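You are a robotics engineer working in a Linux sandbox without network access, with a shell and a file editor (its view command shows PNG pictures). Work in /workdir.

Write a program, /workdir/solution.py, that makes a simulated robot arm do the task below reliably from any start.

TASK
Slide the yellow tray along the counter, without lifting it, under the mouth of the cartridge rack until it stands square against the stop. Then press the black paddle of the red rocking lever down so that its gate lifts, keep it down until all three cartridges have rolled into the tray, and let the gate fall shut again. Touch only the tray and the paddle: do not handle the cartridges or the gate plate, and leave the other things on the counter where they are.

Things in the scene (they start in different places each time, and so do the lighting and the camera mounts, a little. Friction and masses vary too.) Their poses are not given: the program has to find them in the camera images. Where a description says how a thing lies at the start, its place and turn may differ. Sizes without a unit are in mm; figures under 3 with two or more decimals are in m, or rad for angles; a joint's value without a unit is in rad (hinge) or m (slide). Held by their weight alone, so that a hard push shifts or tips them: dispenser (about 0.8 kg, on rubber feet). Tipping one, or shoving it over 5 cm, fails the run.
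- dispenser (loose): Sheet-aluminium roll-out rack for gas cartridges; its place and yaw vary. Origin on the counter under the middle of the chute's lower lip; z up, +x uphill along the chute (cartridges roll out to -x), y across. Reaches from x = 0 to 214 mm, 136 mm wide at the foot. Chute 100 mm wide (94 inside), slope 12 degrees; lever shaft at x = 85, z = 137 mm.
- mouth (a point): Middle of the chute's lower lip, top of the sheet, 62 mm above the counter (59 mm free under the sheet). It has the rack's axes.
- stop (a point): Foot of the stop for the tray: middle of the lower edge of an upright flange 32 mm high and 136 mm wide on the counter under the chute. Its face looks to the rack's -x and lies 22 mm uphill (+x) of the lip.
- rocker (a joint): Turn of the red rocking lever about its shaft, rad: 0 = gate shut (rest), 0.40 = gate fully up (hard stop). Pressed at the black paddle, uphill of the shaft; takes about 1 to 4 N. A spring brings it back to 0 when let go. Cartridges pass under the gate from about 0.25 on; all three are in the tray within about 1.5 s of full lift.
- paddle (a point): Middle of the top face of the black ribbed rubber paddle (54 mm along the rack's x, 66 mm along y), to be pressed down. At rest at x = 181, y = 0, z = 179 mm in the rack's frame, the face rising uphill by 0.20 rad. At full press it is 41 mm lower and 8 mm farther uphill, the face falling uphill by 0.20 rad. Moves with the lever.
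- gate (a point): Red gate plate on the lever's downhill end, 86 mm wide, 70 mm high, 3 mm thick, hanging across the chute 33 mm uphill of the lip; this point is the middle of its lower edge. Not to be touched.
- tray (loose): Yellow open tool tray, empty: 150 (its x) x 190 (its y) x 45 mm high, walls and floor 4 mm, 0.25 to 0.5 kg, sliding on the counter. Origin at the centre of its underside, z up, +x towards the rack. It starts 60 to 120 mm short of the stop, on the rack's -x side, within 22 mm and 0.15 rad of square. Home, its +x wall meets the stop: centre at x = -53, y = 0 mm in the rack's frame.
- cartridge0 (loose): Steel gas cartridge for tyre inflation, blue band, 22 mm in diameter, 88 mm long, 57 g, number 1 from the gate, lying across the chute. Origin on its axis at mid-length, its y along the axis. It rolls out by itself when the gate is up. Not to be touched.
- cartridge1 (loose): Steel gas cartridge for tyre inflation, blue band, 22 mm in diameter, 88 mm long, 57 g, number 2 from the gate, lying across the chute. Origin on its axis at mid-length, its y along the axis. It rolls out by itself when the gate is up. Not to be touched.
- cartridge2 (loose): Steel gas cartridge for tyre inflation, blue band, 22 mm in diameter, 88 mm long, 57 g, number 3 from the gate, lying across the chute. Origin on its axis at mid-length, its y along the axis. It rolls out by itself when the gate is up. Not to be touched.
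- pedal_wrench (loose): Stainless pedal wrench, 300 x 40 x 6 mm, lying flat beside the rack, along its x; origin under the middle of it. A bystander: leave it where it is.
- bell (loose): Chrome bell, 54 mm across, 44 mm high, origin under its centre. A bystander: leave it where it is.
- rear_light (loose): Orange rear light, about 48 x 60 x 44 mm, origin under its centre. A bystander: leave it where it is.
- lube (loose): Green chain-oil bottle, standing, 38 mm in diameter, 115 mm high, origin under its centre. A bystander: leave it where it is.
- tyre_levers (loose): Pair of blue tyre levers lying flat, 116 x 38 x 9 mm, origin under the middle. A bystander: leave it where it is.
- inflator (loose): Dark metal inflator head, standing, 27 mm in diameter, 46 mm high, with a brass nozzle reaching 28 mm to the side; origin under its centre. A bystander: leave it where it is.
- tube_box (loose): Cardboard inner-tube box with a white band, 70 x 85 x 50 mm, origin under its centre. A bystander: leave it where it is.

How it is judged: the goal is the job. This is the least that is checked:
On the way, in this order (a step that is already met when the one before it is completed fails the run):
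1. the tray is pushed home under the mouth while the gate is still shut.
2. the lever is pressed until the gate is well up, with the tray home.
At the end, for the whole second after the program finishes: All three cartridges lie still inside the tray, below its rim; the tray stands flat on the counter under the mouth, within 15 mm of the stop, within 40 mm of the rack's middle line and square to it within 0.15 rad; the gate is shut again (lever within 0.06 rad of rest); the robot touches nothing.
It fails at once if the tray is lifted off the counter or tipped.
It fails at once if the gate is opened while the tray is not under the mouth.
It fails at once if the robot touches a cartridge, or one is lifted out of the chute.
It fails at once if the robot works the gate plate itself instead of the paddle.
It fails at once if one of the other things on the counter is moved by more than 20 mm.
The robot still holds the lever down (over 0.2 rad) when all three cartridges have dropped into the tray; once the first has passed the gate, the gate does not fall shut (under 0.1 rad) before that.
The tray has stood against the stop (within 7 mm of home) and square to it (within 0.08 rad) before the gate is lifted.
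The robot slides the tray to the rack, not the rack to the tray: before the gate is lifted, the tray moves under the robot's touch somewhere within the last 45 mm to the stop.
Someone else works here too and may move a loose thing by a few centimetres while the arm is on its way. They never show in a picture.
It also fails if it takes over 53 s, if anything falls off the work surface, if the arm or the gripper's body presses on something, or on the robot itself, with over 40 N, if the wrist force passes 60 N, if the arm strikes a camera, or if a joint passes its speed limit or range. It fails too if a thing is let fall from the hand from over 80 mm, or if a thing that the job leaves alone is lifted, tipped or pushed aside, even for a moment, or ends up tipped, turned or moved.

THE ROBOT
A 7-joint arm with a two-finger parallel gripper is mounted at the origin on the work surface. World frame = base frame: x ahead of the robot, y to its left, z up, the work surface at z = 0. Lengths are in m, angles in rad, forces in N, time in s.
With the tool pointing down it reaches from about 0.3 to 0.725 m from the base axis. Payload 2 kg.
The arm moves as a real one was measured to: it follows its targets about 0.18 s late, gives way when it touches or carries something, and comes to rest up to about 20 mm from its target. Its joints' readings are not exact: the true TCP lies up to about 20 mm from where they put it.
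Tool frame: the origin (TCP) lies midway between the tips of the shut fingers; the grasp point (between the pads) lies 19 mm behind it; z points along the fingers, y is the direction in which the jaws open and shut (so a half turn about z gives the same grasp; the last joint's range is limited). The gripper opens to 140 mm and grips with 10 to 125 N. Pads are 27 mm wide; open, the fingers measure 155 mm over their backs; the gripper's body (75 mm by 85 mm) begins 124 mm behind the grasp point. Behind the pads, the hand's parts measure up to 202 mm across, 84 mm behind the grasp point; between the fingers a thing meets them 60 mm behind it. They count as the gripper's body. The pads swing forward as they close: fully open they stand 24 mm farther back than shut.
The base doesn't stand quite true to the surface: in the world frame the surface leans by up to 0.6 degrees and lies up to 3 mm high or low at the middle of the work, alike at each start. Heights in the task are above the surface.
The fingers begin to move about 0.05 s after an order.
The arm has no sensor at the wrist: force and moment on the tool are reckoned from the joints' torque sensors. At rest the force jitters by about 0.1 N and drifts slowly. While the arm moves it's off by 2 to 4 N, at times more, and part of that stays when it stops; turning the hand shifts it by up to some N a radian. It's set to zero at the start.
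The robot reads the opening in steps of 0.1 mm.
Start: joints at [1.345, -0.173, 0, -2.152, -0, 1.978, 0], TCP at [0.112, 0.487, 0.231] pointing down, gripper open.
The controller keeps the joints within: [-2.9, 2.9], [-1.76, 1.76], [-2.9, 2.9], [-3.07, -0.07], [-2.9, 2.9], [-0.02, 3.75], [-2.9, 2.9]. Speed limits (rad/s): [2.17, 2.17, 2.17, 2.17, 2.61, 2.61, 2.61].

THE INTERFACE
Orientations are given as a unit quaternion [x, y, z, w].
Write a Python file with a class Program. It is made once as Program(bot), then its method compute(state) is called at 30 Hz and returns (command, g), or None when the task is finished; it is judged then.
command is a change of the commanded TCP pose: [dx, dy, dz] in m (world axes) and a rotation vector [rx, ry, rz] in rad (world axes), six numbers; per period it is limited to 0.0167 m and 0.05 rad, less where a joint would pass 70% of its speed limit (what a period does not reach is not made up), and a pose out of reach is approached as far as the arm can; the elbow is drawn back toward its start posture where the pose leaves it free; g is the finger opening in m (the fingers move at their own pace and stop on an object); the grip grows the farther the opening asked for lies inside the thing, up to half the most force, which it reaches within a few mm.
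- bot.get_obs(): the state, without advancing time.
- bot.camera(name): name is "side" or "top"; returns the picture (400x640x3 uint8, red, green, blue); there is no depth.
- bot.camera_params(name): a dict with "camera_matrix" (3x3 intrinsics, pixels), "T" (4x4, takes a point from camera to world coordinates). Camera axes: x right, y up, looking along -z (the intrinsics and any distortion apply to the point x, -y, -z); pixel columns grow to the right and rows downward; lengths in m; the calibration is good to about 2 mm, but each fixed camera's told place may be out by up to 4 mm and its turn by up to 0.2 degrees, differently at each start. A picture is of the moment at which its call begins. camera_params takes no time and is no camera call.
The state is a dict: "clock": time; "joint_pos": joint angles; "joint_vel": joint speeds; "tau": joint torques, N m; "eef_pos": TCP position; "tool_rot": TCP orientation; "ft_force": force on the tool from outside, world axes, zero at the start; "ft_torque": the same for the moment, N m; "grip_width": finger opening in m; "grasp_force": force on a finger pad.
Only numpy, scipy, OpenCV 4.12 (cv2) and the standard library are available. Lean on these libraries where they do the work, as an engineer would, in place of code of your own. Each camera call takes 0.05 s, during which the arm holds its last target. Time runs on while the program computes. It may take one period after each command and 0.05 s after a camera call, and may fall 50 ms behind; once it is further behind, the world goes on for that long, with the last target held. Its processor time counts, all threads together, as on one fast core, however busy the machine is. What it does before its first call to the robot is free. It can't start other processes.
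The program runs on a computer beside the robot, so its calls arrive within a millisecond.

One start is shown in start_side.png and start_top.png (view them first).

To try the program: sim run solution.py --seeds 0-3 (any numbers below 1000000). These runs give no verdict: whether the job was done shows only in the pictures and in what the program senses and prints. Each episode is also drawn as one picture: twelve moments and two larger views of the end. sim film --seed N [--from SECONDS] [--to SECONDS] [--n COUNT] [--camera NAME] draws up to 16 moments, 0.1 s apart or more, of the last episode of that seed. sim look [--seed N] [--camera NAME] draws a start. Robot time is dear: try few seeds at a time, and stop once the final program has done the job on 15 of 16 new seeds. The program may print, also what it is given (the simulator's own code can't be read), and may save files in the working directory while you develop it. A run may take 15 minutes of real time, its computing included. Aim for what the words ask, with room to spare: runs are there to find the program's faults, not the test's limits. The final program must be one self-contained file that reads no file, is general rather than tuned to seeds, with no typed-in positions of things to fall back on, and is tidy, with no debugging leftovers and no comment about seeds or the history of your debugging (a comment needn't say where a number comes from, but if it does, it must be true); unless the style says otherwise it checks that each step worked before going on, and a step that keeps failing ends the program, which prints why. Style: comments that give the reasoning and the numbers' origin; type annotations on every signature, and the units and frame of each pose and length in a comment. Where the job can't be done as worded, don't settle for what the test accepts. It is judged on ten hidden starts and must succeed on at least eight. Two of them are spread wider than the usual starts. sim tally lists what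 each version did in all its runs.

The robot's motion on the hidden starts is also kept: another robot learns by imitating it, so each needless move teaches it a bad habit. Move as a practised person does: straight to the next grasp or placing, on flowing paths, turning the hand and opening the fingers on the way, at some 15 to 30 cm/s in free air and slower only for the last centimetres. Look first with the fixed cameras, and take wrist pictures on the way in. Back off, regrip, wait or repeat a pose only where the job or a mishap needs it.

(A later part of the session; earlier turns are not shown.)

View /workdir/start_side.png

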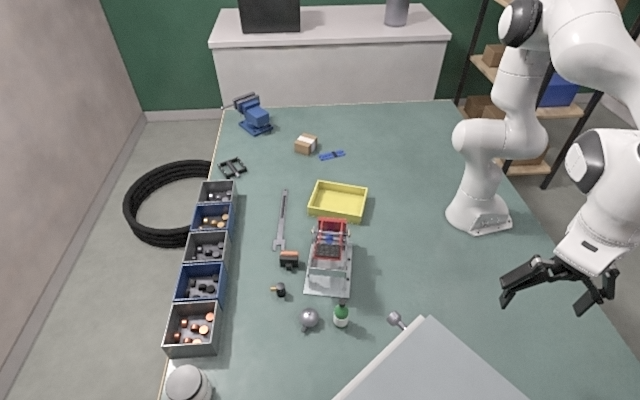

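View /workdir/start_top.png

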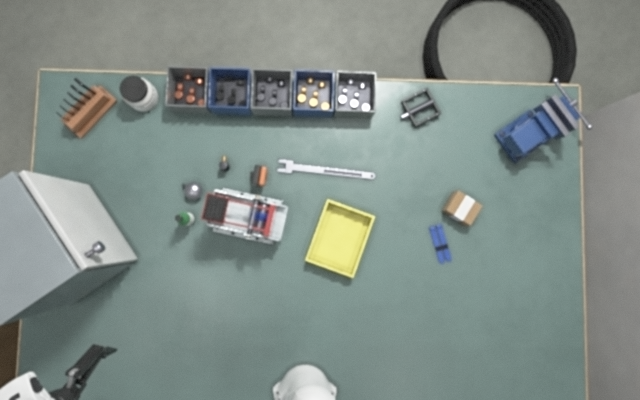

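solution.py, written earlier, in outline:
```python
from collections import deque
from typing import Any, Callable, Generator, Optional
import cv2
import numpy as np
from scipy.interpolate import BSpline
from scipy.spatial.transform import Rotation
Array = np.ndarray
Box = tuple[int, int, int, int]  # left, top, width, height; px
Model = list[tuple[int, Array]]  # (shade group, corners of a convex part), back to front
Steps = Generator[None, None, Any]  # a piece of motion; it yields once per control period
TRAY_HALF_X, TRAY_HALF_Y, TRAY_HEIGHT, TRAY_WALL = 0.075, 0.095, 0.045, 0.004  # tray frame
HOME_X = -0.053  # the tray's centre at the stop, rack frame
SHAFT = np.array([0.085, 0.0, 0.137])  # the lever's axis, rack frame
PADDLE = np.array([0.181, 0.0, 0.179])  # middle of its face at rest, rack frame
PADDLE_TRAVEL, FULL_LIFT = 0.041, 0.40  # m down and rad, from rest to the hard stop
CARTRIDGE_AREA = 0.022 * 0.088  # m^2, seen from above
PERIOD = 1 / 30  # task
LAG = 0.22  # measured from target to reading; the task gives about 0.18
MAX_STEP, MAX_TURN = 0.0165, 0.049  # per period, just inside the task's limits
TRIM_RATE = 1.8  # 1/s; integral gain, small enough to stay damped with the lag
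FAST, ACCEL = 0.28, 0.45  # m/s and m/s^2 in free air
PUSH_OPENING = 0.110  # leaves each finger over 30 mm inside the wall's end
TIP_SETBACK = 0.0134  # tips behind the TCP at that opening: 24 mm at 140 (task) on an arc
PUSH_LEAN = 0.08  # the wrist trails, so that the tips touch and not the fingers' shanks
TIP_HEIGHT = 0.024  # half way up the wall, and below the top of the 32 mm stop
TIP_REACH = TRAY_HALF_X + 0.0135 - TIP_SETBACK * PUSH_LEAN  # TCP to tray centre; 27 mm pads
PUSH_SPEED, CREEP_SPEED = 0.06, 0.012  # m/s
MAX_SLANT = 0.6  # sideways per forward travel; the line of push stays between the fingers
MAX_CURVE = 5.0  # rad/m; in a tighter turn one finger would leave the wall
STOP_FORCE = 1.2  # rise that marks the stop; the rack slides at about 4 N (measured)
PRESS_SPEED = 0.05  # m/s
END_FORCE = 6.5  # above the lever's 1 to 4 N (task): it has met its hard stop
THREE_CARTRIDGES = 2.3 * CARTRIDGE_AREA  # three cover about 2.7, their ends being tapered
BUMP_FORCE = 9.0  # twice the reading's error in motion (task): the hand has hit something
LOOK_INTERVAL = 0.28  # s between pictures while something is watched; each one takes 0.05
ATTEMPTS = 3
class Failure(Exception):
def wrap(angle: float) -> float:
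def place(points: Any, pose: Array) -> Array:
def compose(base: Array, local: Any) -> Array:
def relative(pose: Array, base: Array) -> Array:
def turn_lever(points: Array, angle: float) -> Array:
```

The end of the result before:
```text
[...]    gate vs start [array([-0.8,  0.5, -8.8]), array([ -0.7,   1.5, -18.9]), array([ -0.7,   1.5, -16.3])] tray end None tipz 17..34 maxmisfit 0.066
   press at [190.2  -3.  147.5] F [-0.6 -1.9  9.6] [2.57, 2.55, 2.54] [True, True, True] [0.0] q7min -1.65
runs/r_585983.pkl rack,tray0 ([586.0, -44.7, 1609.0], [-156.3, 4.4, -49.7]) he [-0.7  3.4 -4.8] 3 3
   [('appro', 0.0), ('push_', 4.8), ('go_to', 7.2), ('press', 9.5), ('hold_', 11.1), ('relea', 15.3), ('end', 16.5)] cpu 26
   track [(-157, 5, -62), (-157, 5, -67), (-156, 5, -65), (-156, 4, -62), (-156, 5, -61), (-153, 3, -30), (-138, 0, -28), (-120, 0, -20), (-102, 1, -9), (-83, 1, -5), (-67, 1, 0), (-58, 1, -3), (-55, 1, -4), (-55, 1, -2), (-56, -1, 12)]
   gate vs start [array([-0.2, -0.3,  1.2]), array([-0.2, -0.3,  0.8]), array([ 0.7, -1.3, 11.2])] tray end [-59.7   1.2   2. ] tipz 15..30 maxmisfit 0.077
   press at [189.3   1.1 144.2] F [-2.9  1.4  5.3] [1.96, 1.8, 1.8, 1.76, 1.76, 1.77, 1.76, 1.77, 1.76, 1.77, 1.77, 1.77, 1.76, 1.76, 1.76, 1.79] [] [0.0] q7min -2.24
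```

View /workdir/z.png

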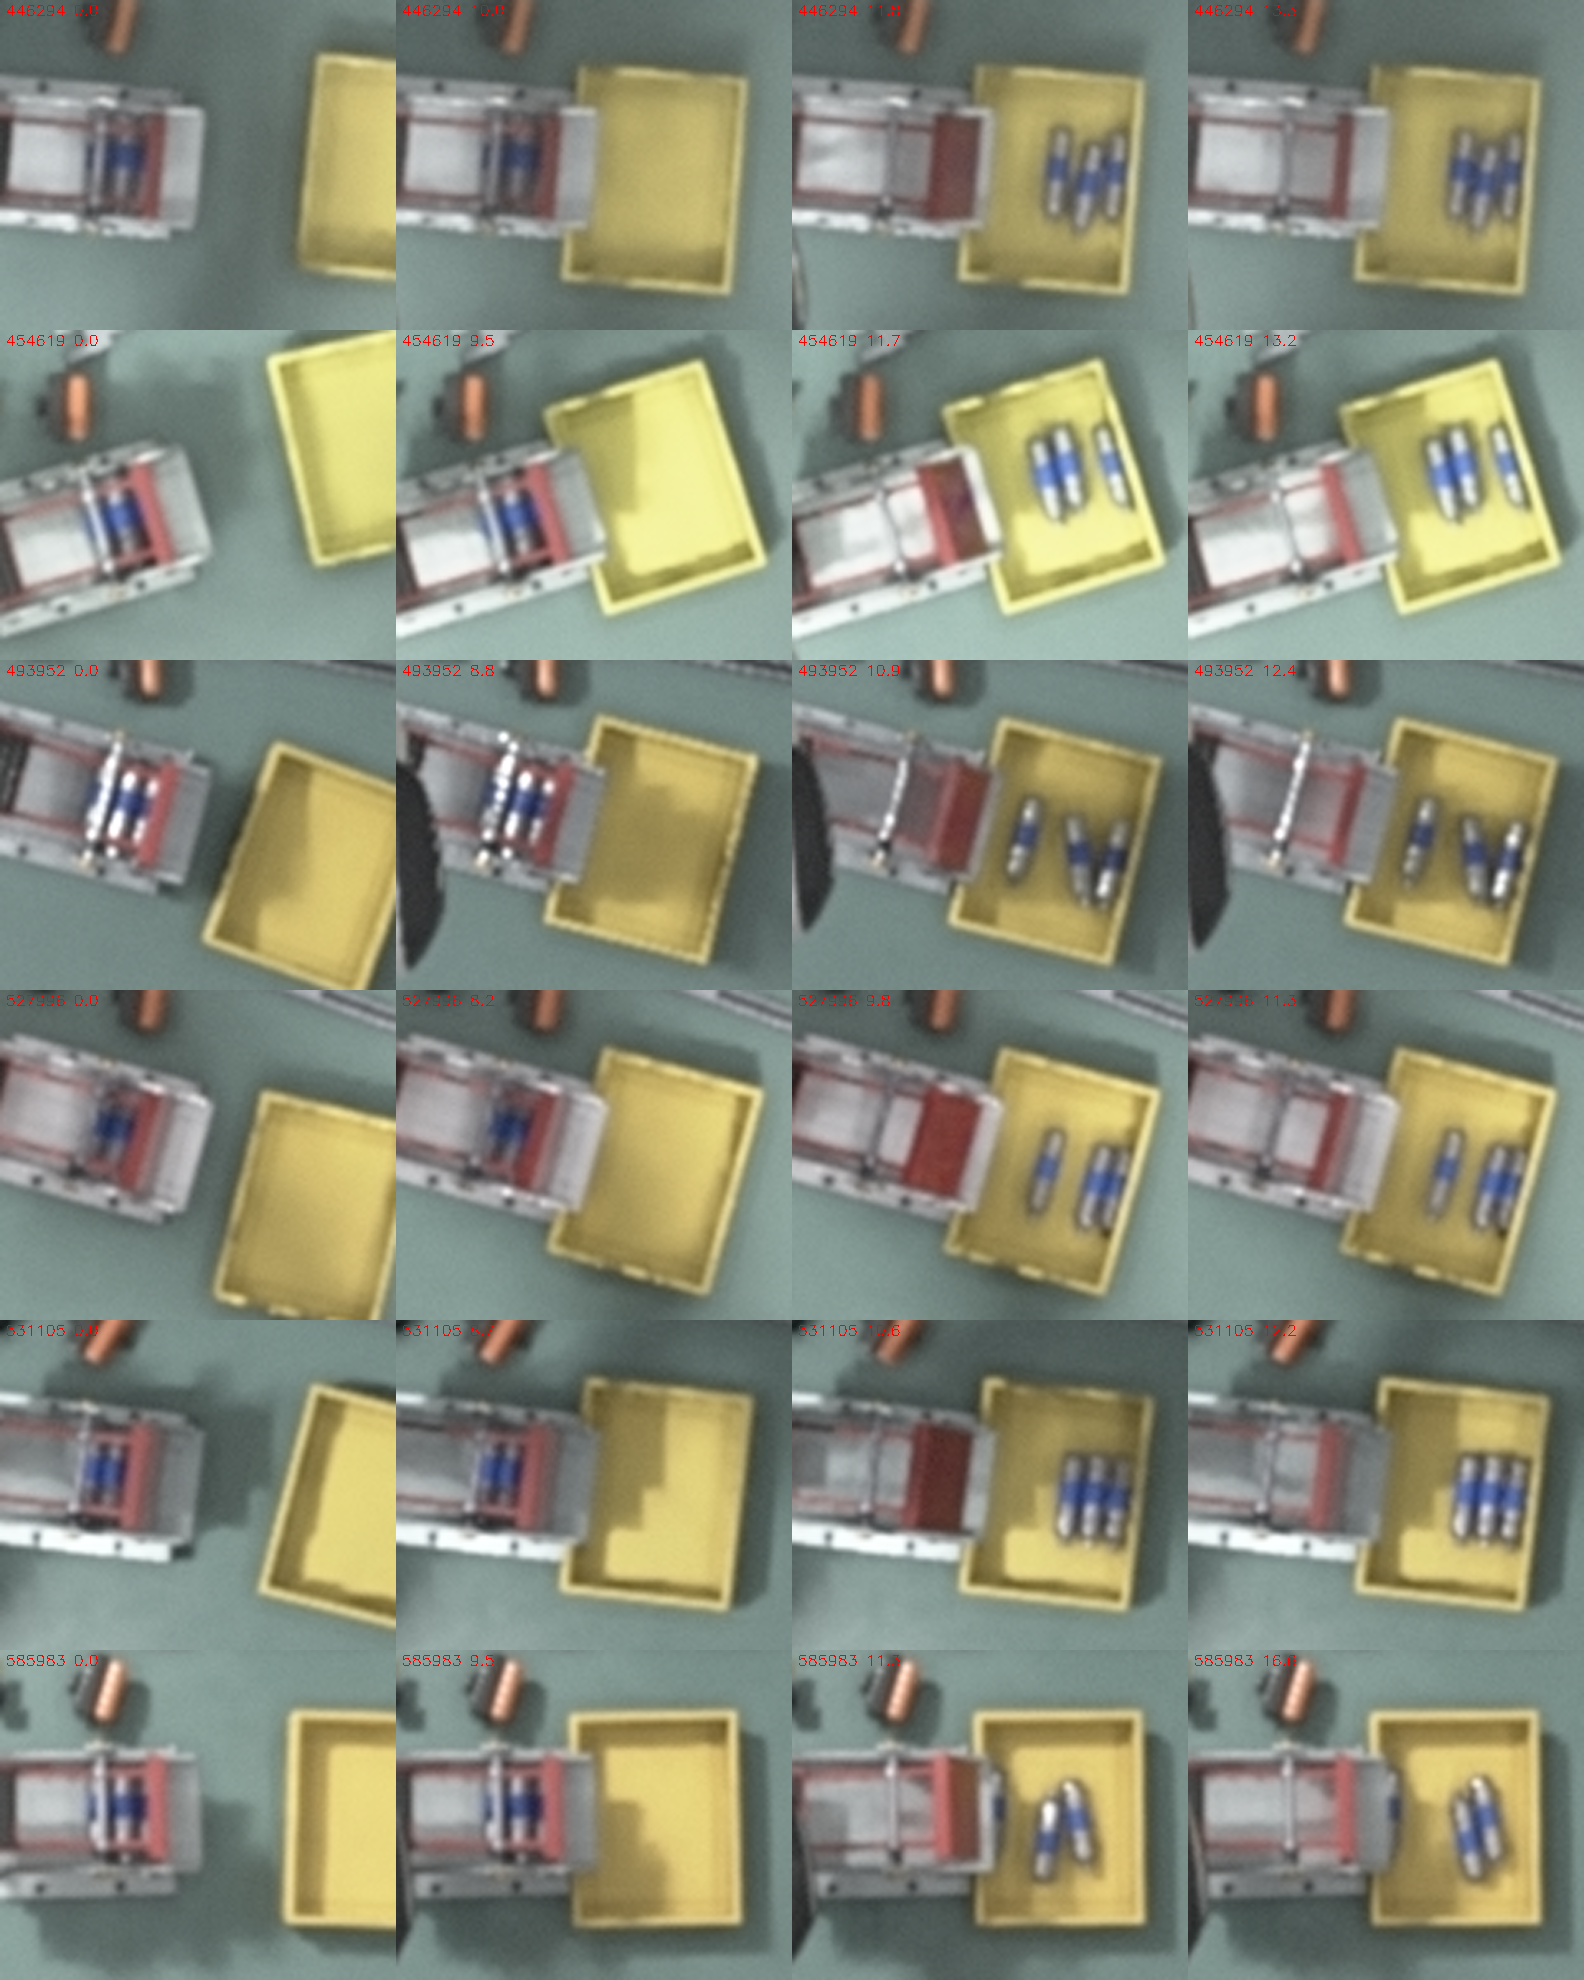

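```bash
cd /workdir; cat > pl.py <<'E'
import pickle,sys,numpy as np,cv2
from solution import *
T=[]
for f in sys.argv[1:]:
    L=pickle.load(open(f,'rb'))['log'];I=[i for i,l in enumerate(L) if l['ph']=='push_tray'];S=L[I[0]-10:I[-1]+25];r=L[I[0]]['rack']
    im=np.full((360,620,3),255,np.uint8);t=np.array([l['st']['clock'] for l in S]);X=(t-t[0])*140
    loc=lambda p:place(p-[*r[:2],0],np.array([0,0,-r[2]]));A=np.array([loc(l['st']['eef_pos']+l['he']) for l in S])*1e3;R=np.array([loc(l['ref']+l['he']) for l in S])*1e3
    F=np.array([place(l['f'],np.array([0,0,-r[2]])) for l in S]);x0=A[I[-1]-I[0]+10,0]
    for y in range(0,360,30):cv2.line(im,(0,y),(620,y),(225,)*3)
    for v,c in((240+F[:,0]*30,(0,0,255)),(240-F[:,2]*30,(255,0,255)),(90-(A[:,0]-x0)*6,(0,0,0)),(90-(R[:,0]-x0)*6,(150,150,150)),(330-(A[:,2]+13.4-20)*3,(255,0,0))):
        cv2.polylines(im,[np.c_[X,v].astype(np.int32)],False,c,1,cv2.LINE_AA)
    cv2.line(im,(int(X[-25]),0),(int(X[-25]),360),(0,160,0));cv2.putText(im,f[-10:-4],(5,15),0,.5,(0,0,0));T.append(im)
while len(T)%3:T.append(T[0]*0)
cv2.imwrite('z.png',np.vstack([np.hstack(T[i:i+3]) for i in range(0,len(T),3)]))
E
python3 pl.py runs/*
```

View /workdir/z.png

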